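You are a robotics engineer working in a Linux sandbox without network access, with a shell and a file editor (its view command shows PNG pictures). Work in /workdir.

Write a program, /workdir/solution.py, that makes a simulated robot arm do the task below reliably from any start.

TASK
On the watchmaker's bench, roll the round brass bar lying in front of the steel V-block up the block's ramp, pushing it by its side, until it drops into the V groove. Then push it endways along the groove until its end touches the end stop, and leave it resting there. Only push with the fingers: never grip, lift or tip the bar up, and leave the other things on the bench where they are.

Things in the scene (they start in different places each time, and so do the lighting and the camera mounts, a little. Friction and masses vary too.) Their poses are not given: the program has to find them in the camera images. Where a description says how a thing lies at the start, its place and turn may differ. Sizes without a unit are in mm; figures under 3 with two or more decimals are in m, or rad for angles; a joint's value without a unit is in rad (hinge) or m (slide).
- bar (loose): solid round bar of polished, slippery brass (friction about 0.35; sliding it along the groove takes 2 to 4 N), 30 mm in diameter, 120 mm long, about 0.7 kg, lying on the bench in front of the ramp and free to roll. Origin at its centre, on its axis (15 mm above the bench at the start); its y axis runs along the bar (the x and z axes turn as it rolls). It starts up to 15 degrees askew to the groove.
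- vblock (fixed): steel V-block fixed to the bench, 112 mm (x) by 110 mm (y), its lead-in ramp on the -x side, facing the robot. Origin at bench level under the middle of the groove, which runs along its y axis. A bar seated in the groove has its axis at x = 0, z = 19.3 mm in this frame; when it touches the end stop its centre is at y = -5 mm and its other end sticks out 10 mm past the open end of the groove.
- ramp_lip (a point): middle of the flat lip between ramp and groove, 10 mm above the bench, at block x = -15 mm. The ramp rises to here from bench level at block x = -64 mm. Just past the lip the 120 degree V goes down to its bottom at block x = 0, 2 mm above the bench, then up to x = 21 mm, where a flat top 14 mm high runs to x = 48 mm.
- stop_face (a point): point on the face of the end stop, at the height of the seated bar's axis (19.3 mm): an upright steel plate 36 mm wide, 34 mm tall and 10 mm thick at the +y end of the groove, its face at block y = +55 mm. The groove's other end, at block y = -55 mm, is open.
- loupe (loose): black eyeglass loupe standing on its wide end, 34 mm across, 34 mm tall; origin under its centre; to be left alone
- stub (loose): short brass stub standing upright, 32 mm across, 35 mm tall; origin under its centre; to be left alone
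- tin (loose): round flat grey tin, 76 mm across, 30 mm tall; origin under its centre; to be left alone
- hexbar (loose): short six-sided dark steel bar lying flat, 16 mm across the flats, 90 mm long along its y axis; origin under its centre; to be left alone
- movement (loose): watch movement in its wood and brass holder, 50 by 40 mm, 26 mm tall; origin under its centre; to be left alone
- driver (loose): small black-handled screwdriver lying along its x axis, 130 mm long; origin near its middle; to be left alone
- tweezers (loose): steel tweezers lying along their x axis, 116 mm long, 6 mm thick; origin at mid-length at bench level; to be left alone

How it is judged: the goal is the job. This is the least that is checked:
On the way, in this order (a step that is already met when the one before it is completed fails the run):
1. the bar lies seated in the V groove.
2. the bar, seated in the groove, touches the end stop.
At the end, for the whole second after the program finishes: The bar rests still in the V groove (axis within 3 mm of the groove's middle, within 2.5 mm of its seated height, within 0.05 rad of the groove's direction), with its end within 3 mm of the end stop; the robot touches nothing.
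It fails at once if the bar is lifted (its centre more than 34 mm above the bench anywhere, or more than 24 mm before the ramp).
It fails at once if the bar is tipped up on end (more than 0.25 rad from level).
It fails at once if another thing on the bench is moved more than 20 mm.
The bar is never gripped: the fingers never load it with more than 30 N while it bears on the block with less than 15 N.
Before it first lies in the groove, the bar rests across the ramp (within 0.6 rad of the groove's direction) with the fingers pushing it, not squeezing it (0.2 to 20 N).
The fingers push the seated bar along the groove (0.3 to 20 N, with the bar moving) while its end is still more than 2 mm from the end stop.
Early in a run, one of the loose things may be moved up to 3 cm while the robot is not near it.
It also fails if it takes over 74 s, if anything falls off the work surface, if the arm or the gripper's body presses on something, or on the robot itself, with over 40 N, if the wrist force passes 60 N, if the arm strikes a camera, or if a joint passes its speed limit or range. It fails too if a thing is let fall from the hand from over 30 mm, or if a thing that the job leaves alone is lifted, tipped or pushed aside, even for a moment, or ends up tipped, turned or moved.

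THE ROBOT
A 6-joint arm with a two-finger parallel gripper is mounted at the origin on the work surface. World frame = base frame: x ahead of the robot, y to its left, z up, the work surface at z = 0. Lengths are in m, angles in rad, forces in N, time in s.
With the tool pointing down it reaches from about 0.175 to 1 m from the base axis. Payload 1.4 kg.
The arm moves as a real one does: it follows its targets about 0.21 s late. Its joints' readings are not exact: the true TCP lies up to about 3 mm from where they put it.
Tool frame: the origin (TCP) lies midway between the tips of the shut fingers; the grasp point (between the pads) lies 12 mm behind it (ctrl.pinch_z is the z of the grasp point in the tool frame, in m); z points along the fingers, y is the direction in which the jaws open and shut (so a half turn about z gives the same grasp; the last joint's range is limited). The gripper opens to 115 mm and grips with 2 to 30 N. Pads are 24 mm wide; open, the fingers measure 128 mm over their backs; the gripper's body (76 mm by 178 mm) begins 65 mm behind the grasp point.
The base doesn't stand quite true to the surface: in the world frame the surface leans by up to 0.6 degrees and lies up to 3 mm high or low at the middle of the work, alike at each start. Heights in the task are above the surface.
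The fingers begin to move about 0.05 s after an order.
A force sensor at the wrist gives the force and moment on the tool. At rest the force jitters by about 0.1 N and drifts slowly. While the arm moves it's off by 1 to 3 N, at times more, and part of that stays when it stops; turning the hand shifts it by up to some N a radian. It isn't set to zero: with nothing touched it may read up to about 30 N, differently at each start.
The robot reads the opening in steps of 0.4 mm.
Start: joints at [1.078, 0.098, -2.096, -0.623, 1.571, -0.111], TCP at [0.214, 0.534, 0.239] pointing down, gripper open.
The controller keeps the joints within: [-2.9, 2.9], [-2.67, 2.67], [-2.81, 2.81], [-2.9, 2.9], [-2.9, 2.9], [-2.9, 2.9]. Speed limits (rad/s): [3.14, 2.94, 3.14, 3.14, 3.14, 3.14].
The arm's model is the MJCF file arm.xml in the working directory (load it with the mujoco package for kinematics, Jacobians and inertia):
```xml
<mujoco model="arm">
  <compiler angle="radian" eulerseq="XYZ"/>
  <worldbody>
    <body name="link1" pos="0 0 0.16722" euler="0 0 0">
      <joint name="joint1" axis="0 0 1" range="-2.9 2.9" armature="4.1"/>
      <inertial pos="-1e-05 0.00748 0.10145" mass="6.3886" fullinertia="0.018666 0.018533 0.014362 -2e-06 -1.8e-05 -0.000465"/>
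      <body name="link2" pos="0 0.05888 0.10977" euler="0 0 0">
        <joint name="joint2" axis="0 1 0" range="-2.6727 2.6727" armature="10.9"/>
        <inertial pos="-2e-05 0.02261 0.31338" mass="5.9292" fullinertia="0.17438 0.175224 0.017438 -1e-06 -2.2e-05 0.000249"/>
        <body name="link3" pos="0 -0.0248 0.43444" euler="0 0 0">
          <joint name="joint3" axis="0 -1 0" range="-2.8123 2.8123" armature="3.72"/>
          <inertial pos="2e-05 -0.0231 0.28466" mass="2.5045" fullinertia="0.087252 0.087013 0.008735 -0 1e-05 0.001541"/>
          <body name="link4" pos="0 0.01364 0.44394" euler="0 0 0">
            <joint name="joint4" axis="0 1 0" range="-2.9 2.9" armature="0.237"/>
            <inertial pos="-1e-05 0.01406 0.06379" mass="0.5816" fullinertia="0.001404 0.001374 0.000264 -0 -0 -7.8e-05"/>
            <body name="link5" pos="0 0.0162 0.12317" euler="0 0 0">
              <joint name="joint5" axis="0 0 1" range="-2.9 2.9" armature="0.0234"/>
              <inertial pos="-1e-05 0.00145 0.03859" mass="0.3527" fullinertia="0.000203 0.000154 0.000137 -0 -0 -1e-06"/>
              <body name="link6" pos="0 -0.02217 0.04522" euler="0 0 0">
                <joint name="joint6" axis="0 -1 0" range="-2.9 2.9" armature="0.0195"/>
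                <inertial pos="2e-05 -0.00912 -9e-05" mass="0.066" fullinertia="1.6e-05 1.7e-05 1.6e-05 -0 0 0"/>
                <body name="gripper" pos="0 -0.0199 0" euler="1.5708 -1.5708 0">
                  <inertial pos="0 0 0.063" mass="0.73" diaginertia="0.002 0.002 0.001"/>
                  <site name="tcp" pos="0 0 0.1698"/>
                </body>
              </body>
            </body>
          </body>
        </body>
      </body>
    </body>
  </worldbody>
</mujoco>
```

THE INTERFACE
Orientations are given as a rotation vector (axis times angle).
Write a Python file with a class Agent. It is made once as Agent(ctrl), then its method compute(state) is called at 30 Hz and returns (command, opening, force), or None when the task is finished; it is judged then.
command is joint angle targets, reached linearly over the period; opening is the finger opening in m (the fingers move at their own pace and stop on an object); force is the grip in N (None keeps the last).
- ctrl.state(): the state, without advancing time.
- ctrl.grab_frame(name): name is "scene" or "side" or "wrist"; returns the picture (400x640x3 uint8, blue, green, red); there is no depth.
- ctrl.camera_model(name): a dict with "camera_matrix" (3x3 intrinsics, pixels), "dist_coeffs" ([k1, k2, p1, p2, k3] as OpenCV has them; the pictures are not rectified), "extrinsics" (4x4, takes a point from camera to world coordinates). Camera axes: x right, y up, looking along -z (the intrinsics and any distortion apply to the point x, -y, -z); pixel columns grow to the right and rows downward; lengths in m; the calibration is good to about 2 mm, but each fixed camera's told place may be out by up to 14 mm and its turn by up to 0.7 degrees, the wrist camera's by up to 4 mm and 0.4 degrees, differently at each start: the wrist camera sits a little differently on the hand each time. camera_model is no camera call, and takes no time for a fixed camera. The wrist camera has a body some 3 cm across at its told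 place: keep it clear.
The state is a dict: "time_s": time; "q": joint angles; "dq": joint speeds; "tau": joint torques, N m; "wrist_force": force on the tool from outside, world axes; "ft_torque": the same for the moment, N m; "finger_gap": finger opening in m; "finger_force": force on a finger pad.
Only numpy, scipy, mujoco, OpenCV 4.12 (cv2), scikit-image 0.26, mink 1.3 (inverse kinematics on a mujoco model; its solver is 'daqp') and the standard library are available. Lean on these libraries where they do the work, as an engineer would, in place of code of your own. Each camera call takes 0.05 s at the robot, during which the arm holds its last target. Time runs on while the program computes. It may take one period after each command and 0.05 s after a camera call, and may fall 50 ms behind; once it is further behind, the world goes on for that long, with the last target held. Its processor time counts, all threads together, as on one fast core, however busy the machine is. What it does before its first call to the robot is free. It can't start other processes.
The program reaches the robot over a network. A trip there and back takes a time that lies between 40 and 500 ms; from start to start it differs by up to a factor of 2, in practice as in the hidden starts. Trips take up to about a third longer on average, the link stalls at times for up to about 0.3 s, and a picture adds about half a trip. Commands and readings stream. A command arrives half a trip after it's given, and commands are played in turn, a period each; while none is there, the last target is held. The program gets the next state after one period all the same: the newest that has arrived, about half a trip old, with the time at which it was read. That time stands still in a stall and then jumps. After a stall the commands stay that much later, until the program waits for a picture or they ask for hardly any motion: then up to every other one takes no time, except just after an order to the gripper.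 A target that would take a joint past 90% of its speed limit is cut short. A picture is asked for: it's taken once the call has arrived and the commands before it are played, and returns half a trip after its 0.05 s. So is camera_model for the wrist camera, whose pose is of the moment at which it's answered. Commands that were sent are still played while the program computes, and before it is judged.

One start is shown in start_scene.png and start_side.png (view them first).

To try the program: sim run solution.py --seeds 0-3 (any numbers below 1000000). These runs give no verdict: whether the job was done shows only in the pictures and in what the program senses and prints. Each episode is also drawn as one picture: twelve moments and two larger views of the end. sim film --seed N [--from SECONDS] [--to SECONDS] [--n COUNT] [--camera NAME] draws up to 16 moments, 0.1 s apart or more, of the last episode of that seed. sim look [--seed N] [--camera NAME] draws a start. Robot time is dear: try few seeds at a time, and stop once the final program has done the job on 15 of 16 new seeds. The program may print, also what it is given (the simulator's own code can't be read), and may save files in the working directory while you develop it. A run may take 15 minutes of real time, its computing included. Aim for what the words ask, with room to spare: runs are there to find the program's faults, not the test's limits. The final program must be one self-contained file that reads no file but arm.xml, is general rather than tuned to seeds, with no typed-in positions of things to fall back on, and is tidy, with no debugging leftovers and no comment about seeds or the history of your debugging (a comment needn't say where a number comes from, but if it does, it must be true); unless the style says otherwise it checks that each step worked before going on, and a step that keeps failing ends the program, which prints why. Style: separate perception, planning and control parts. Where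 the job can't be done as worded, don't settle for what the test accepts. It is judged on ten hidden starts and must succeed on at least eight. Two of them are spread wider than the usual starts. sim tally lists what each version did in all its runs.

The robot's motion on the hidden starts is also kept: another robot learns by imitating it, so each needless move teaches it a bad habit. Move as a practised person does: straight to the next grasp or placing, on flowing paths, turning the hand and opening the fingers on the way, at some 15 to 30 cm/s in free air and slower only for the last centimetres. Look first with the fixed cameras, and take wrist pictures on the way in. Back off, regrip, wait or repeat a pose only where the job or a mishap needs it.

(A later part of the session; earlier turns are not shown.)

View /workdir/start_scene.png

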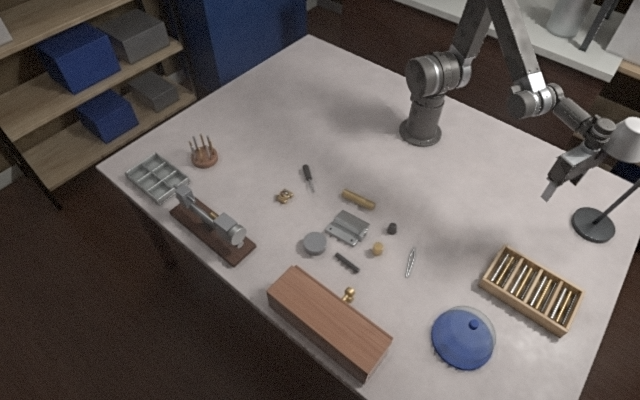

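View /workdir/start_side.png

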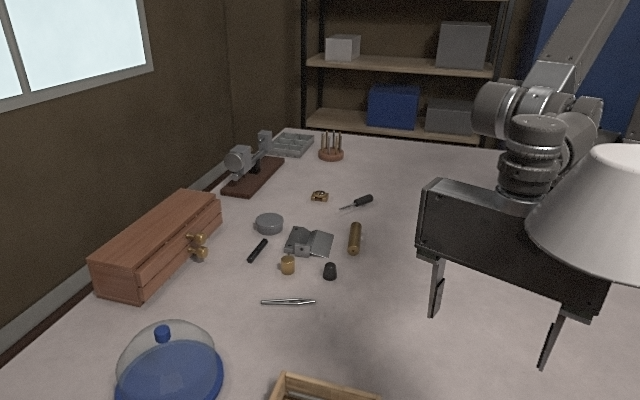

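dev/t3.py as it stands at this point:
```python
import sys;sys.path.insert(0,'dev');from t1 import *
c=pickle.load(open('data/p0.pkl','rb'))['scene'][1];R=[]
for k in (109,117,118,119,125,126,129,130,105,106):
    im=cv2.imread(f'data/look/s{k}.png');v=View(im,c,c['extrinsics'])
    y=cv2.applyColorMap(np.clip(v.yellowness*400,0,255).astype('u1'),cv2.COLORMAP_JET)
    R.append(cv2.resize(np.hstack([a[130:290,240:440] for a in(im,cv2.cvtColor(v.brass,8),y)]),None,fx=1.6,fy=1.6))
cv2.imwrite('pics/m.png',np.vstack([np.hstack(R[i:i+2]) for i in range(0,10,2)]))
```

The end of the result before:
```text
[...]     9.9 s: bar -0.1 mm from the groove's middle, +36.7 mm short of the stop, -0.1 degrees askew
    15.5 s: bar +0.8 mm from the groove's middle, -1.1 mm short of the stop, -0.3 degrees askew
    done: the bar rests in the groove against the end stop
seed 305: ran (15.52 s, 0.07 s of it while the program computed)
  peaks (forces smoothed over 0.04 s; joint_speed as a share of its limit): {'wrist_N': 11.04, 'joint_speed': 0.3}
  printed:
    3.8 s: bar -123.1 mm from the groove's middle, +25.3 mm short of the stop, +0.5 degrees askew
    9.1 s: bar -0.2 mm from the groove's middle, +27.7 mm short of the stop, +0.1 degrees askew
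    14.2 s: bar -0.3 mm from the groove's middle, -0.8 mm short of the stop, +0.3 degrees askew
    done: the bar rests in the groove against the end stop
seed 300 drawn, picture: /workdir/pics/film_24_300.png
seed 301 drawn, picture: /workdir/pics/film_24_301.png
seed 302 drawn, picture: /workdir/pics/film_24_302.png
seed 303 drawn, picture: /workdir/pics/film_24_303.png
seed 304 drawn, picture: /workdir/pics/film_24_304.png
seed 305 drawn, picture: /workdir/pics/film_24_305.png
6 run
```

```bash
cd /workdir; sim run solution.py --seeds 306-310 | grep -v drawn; sim run solution.py --seeds 311-315 | grep -v drawn; python - <<'E'
import cv2,glob,numpy as np
T=[]
for s in range(300,316):
    im=cv2.imread(glob.glob(f'pics/film_*_{s}.png')[0]);a=im[:225,:300];b=im[450:675,900:]
    c=lambda x:cv2.resize(x[70:190,80:230],None,fx=2,fy=2,interpolation=cv2.INTER_CUBIC)
    t=np.hstack([c(a),c(cv2.convertScaleAbs(cv2.absdiff(a,b),alpha=3)),cv2.resize(im[675:,:600],(320,240))]);cv2.putText(t,str(s),(4,20),0,.7,(0,0,255),2);T.append(t)
cv2.imwrite('pics/m.png',np.vstack([np.hstack(T[i:i+2]) for i in range(0,16,2)]))
E
```

View /workdir/pics/m.png

```text
seed 306: ran (16.37 s, 0.16 s of it while the program computed)
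  peaks (forces smoothed over 0.04 s; joint_speed as a share of its limit): {'wrist_N': 10.42, 'joint_speed': 0.29}
  printed:
    4.6 s: bar -97.9 mm from the groove's middle, +20.9 mm short of the stop, -13.7 degrees askew
    9.7 s: bar -0.2 mm from the groove's middle, +28.0 mm short of the stop, +0.0 degrees askew
    15.0 s: bar -0.1 mm from the groove's middle, -1.1 mm short of the stop, -0.6 degrees askew
    done: the bar rests in the groove against the end stop
seed 307: ran (15.96 s, 0.07 s of it while the program computed)
  peaks (forces smoothed over 0.04 s; joint_speed as a share of its limit): {'wrist_N': 9.57, 'joint_speed': 0.25}
  printed:
    3.9 s: bar -118.5 mm from the groove's middle, +34.5 mm short of the stop, +9.7 degrees askew
    9.2 s: bar -0.3 mm from the groove's middle, +29.3 mm short of the stop, +0.2 degrees askew
    14.6 s: bar -0.4 mm from the groove's middle, -0.9 mm short of the stop, +0.2 degrees askew
    done: the bar rests in the groove against the end stop
seed 308: ran (16.42 s, 0.1 s of it while the program computed)
  peaks (forces smoothed over 0.04 s; joint_speed as a share of its limit): {'wrist_N': 10.87, 'joint_speed': 0.22}
  printed:
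    4.3 s: bar -117.2 mm from the groove's middle, +35.8 mm short of the stop, +8.1 degrees askew
    9.6 s: bar -0.1 mm from the groove's middle, +34.9 mm short of the stop, -0.0 degrees askew
    15.0 s: bar +0.5 mm from the groove's middle, -0.9 mm short of the stop, +0.5 degrees askew
    done: the bar rests in the groove against the end stop
seed 309: ran (16.9 s, 0.08 s of it while the program computed)
  peaks (forces smoothed over 0.04 s; joint_speed as a share of its limit): {'wrist_N': 11.39, 'joint_speed': 0.29}
  printed:
    4.8 s: bar -118.3 mm from the groove's middle, +25.5 mm short of the stop, -5.8 degrees askew
    10.2 s: bar +0.3 mm from the groove's middle, +32.2 mm short of the stop, +0.1 degrees askew
    15.5 s: bar +0.1 mm from the groove's middle, -0.9 mm short of the stop, +0.1 degrees askew
    done: the bar rests in the groove against the end stop
seed 310: ran (16.6 s, 0.07 s of it while the program computed)
  peaks (forces smoothed over 0.04 s; joint_speed as a share of its limit): {'wrist_N': 9.24, 'joint_speed': 0.28}
  printed:
    4.5 s: bar -118.0 mm from the groove's middle, +32.1 mm short of the stop, +4.9 degrees askew
    9.8 s: bar -0.3 mm from the groove's middle, +28.3 mm short of the stop, +0.0 degrees askew
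    15.2 s: bar +0.5 mm from the groove's middle, -1.4 mm short of the stop, +0.0 degrees askew
    done: the bar rests in the groove against the end stop
5 run
seed 311: ran (15.78 s, 0.06 s of it while the program computed)
  peaks (forces smoothed over 0.04 s; joint_speed as a share of its limit): {'wrist_N': 11.43, 'joint_speed': 0.27}
  printed:
    3.9 s: bar -121.3 mm from the groove's middle, +21.8 mm short of the stop, -11.9 degrees askew
    9.3 s: bar -0.4 mm from the groove's middle, +31.1 mm short of the stop, +0.2 degrees askew
    14.4 s: bar +0.8 mm from the groove's middle, -1.1 mm short of the stop, +0.1 degrees askew
    done: the bar rests in the groove against the end stop
seed 312: ran (15.96 s, 0.05 s of it while the program computed)
  peaks (forces smoothed over 0.04 s; joint_speed as a share of its limit): {'wrist_N': 11.14, 'joint_speed': 0.29}
  printed:
    4.4 s: bar -109.8 mm from the groove's middle, +32.6 mm short of the stop, +3.0 degrees askew
    9.4 s: bar +0.0 mm from the groove's middle, +30.7 mm short of the stop, +0.2 degrees askew
    14.6 s: bar -0.2 mm from the groove's middle, -0.7 mm short of the stop, -0.1 degrees askew
    done: the bar rests in the groove against the end stop
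seed 313: ran (16.47 s, 0.08 s of it while the program computed)
  peaks (forces smoothed over 0.04 s; joint_speed as a share of its limit): {'wrist_N': 10.2, 'joint_speed': 0.22}
  printed:
    4.6 s: bar -107.6 mm from the groove's middle, +31.0 mm short of the stop, +5.4 degrees askew
    9.7 s: bar -0.4 mm from the groove's middle, +32.0 mm short of the stop, +0.1 degrees askew
    15.1 s: bar -0.1 mm from the groove's middle, -1.2 mm short of the stop, +0.3 degrees askew
    done: the bar rests in the groove against the end stop
seed 314: ran (17.27 s, 0.06 s of it while the program computed)
  peaks (forces smoothed over 0.04 s; joint_speed as a share of its limit): {'wrist_N': 9.87, 'joint_speed': 0.22}
  printed:
    4.6 s: bar -121.0 mm from the groove's middle, +31.9 mm short of the stop, -5.8 degrees askew
    10.1 s: bar -0.0 mm from the groove's middle, +41.6 mm short of the stop, -0.3 degrees askew
    15.9 s: bar +0.2 mm from the groove's middle, -1.1 mm short of the stop, +0.2 degrees askew
    done: the bar rests in the groove against the end stop
seed 315: ran (15.45 s, 0.18 s of it while the program computed)
  peaks (forces smoothed over 0.04 s; joint_speed as a share of its limit): {'wrist_N': 11.33, 'joint_speed': 0.29}
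  printed:
    3.9 s: bar -97.3 mm from the groove's middle, +23.5 mm short of the stop, +7.1 degrees askew
    8.9 s: bar -0.2 mm from the groove's middle, +24.2 mm short of the stop, +0.2 degrees askew
    14.0 s: bar -0.1 mm from the groove's middle, -0.8 mm short of the stop, +0.0 degrees askew
    done: the bar rests in the groove against the end stop
5 run
```

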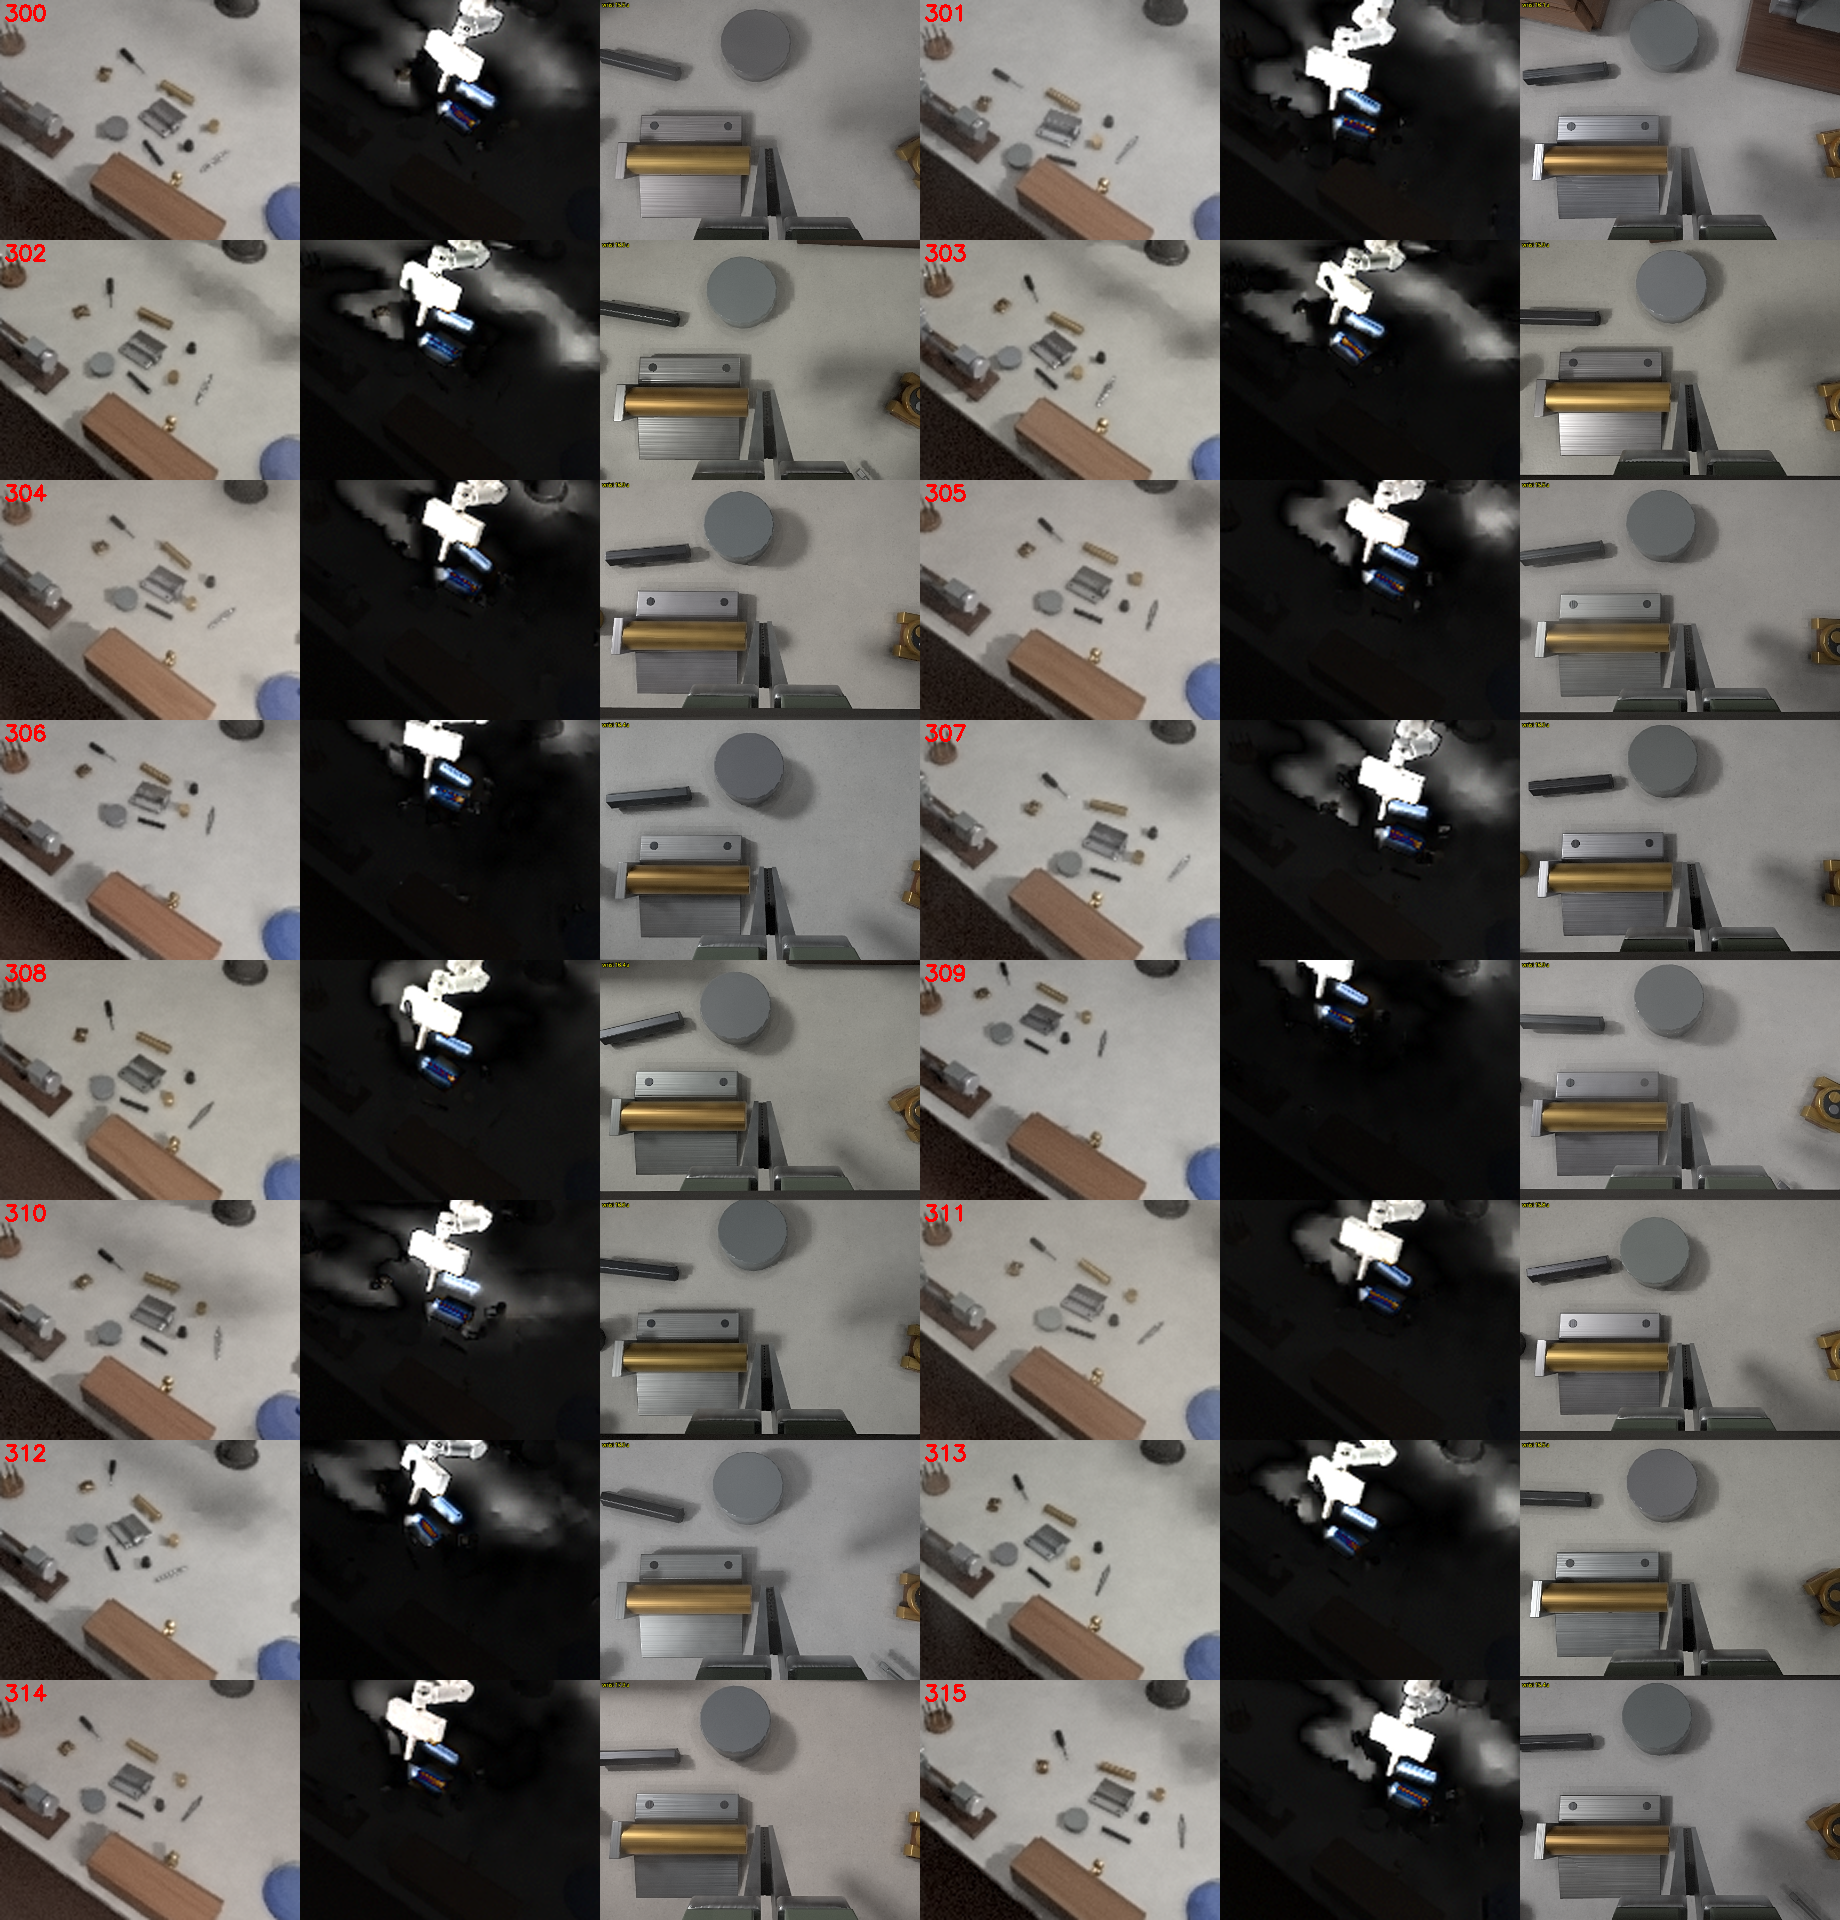

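```bash
cd /workdir; python - <<'E'
import cv2,subprocess,numpy as np
T=[]
for s in range(300,316):
    f=subprocess.run(f'sim film --seed {s} --from 0 --to 15.4 --n 2 --camera side',shell=True,capture_output=True,text=True).stdout.split('picture: ')[1].strip()
    im=cv2.imread(f);h,w=im.shape[:2]
    if s==300: print(im.shape)
    T.append(im)
w=T[0].shape[1]
T=[cv2.resize(t,None,fx=900/w,fy=900/w) for t in T]
cv2.imwrite('pics/m.png',np.vstack([np.hstack(T[i:i+2]) for i in range(0,16,2)]))
E
sim tally solution.py; awk 'length>120' solution.py; grep -n -i -E "seed|pickle|debug" solution.py
```

View /workdir/pics/m.png

```text
(450, 1200, 3)
version 1, dev/probe0.py: 1 runs, on seeds 1; peak wrist force 0 N, highest fall 0 mm, largest shift of a thing to be left alone 0 mm
version 2, dev/probe1.py: 3 runs, on seeds 1-3; peak wrist force 0 N, highest fall 0 mm, largest shift of a thing to be left alone 0 mm
version 3, dev/try.py: 1 runs, on seeds 2; peak wrist force 11 N, highest fall 0 mm, largest shift of a thing to be left alone 0 mm
version 4, dev/try2.py: 1 runs, on seeds 3; peak wrist force 6 N, highest fall 0 mm, largest shift of a thing to be left alone 0 mm
version 5, dev/try2.py: 4 runs, on seeds 4-7; peak wrist force 16 N, highest fall 1 mm, largest shift of a thing to be left alone 0 mm
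version 6, dev/try2.py: 1 runs, on seeds 5; peak wrist force 13 N, highest fall 0 mm, largest shift of a thing to be left alone 0 mm
version 7, dev/try2.py: 2 runs, on seeds 5,7; peak wrist force 10 N, highest fall 1 mm, largest shift of a thing to be left alone 0 mm
version 8, dev/try2.py: 1 runs, on seeds 5; peak wrist force 10 N, highest fall 1 mm, largest shift of a thing to be left alone 0 mm
version 9, solution.py: 4 runs, on seeds 200-203; peak wrist force 11 N, highest fall 1 mm, largest shift of a thing to be left alone 0 mm
version 10, solution.py as it stands: 16 runs, on seeds 300-315; peak wrist force 11 N, highest fall 1 mm, largest shift of a thing to be left alone 0 mm
```

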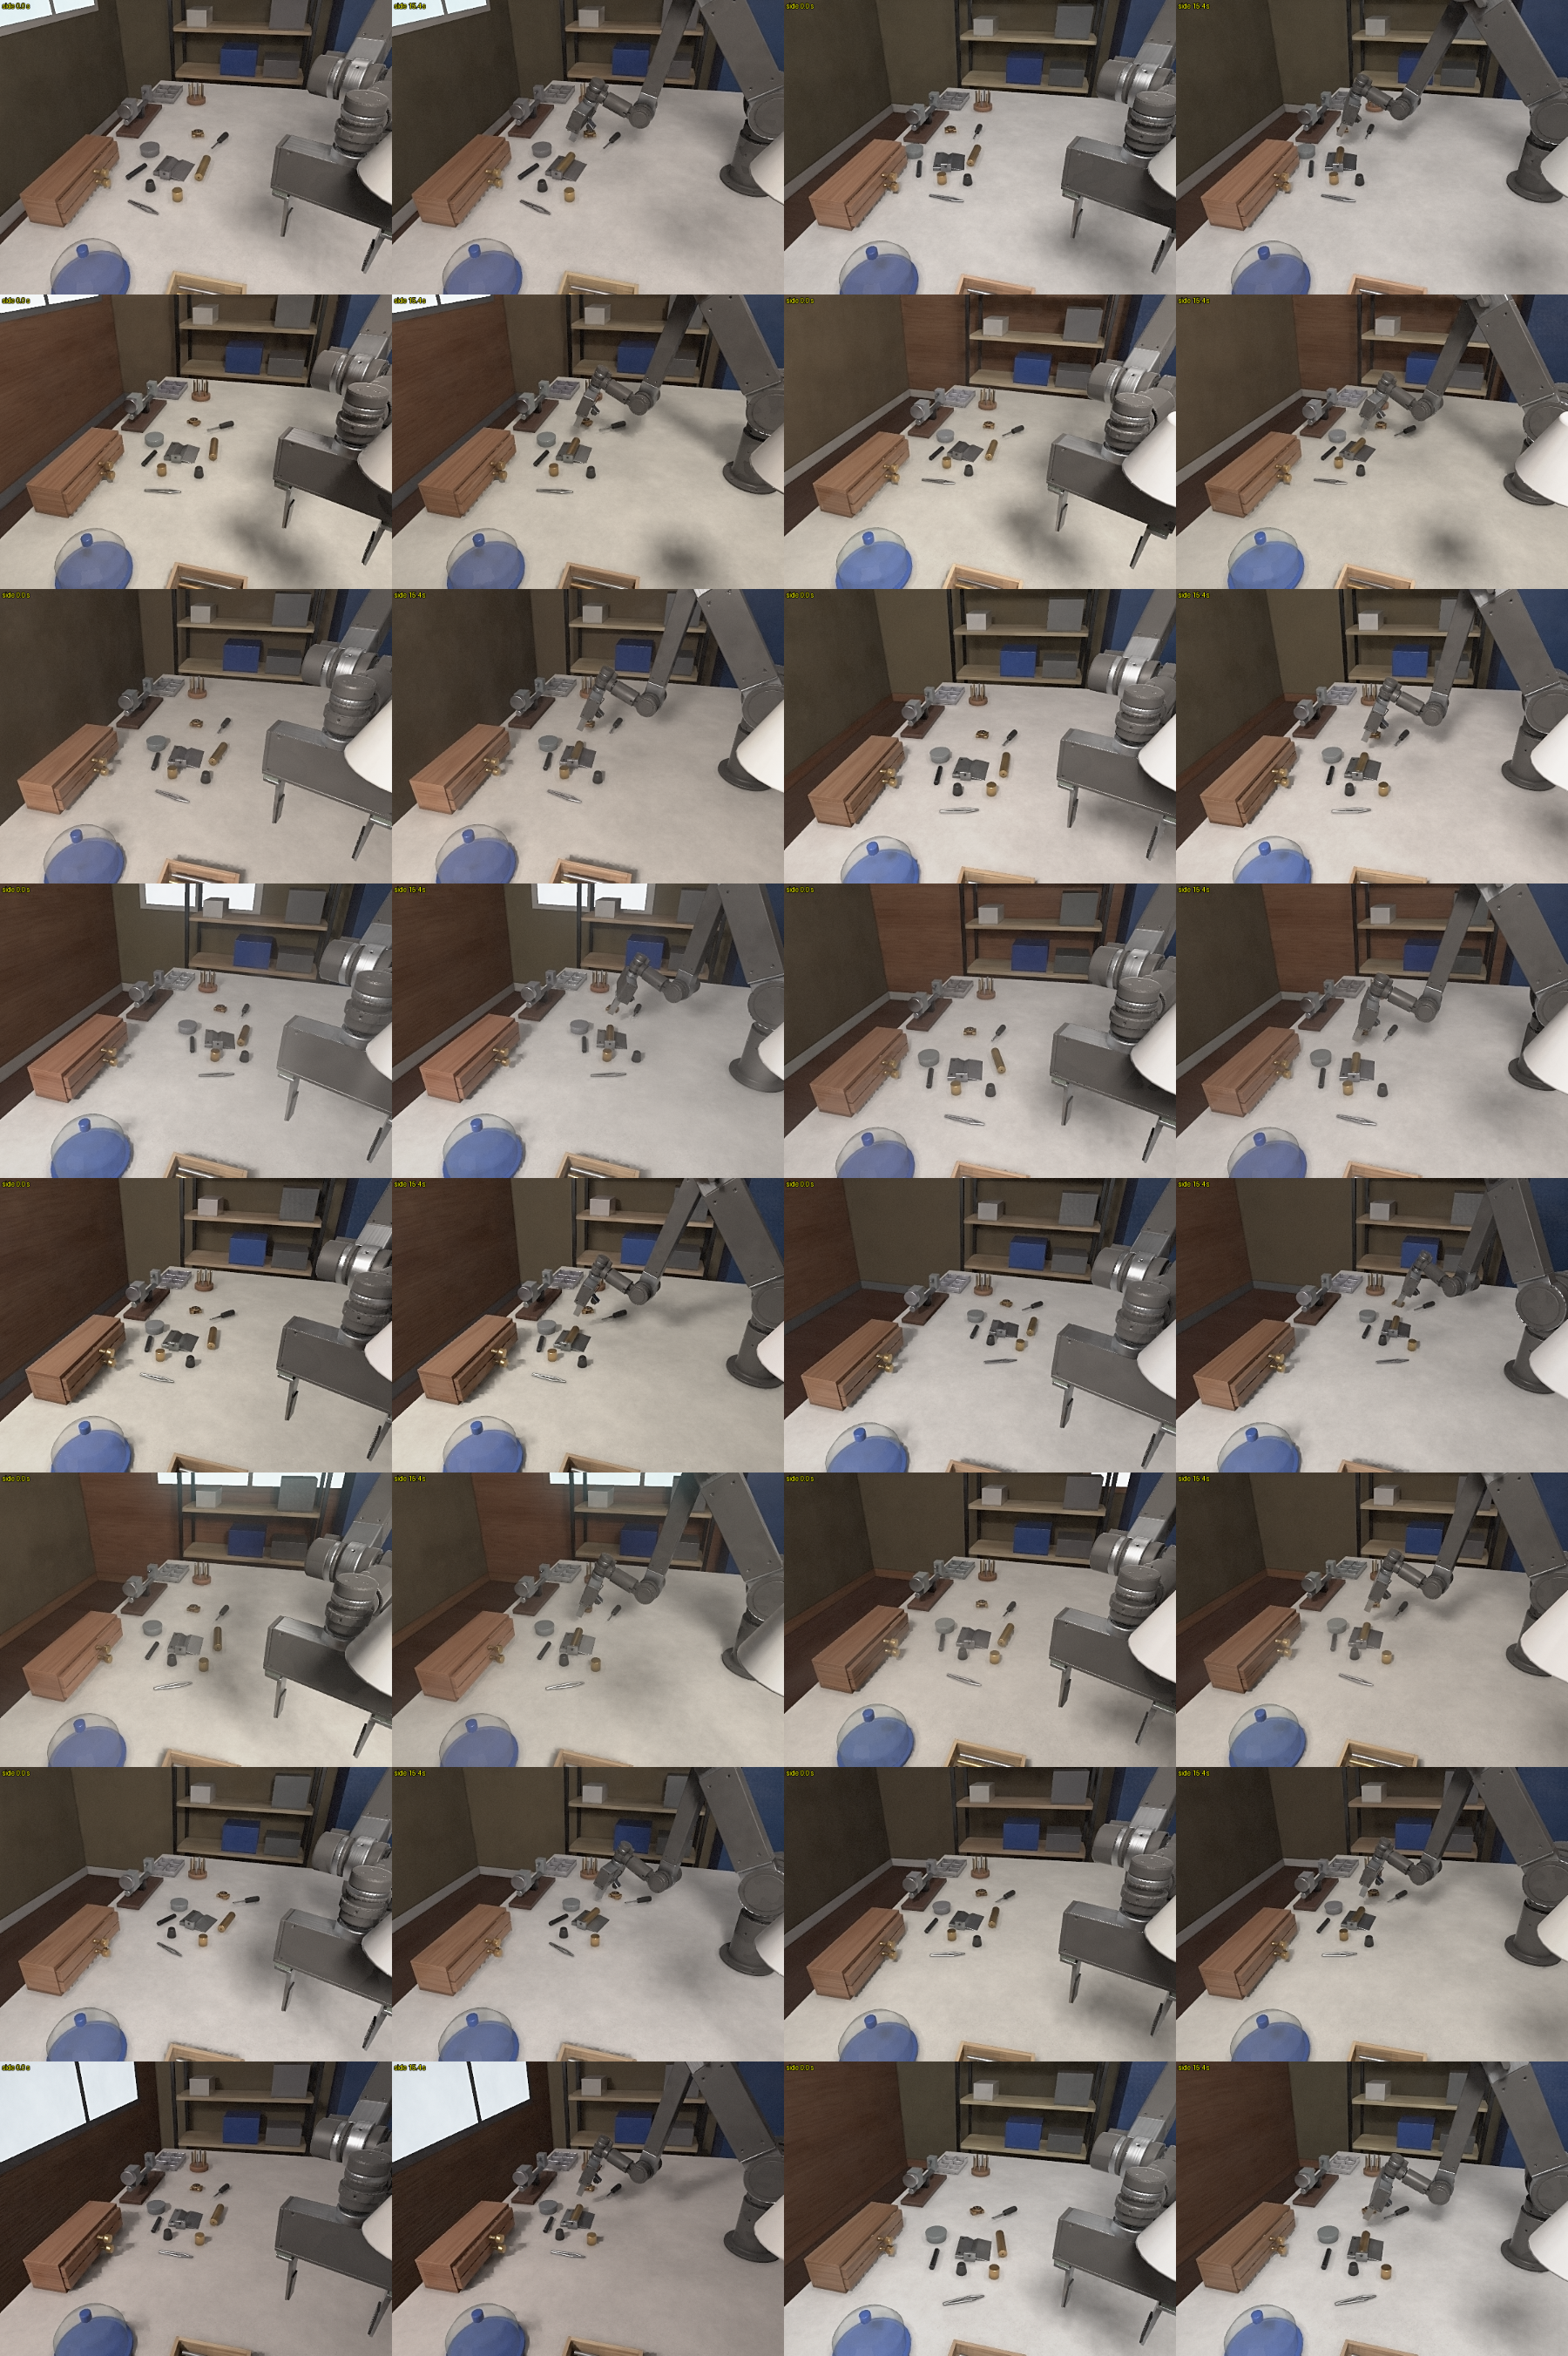

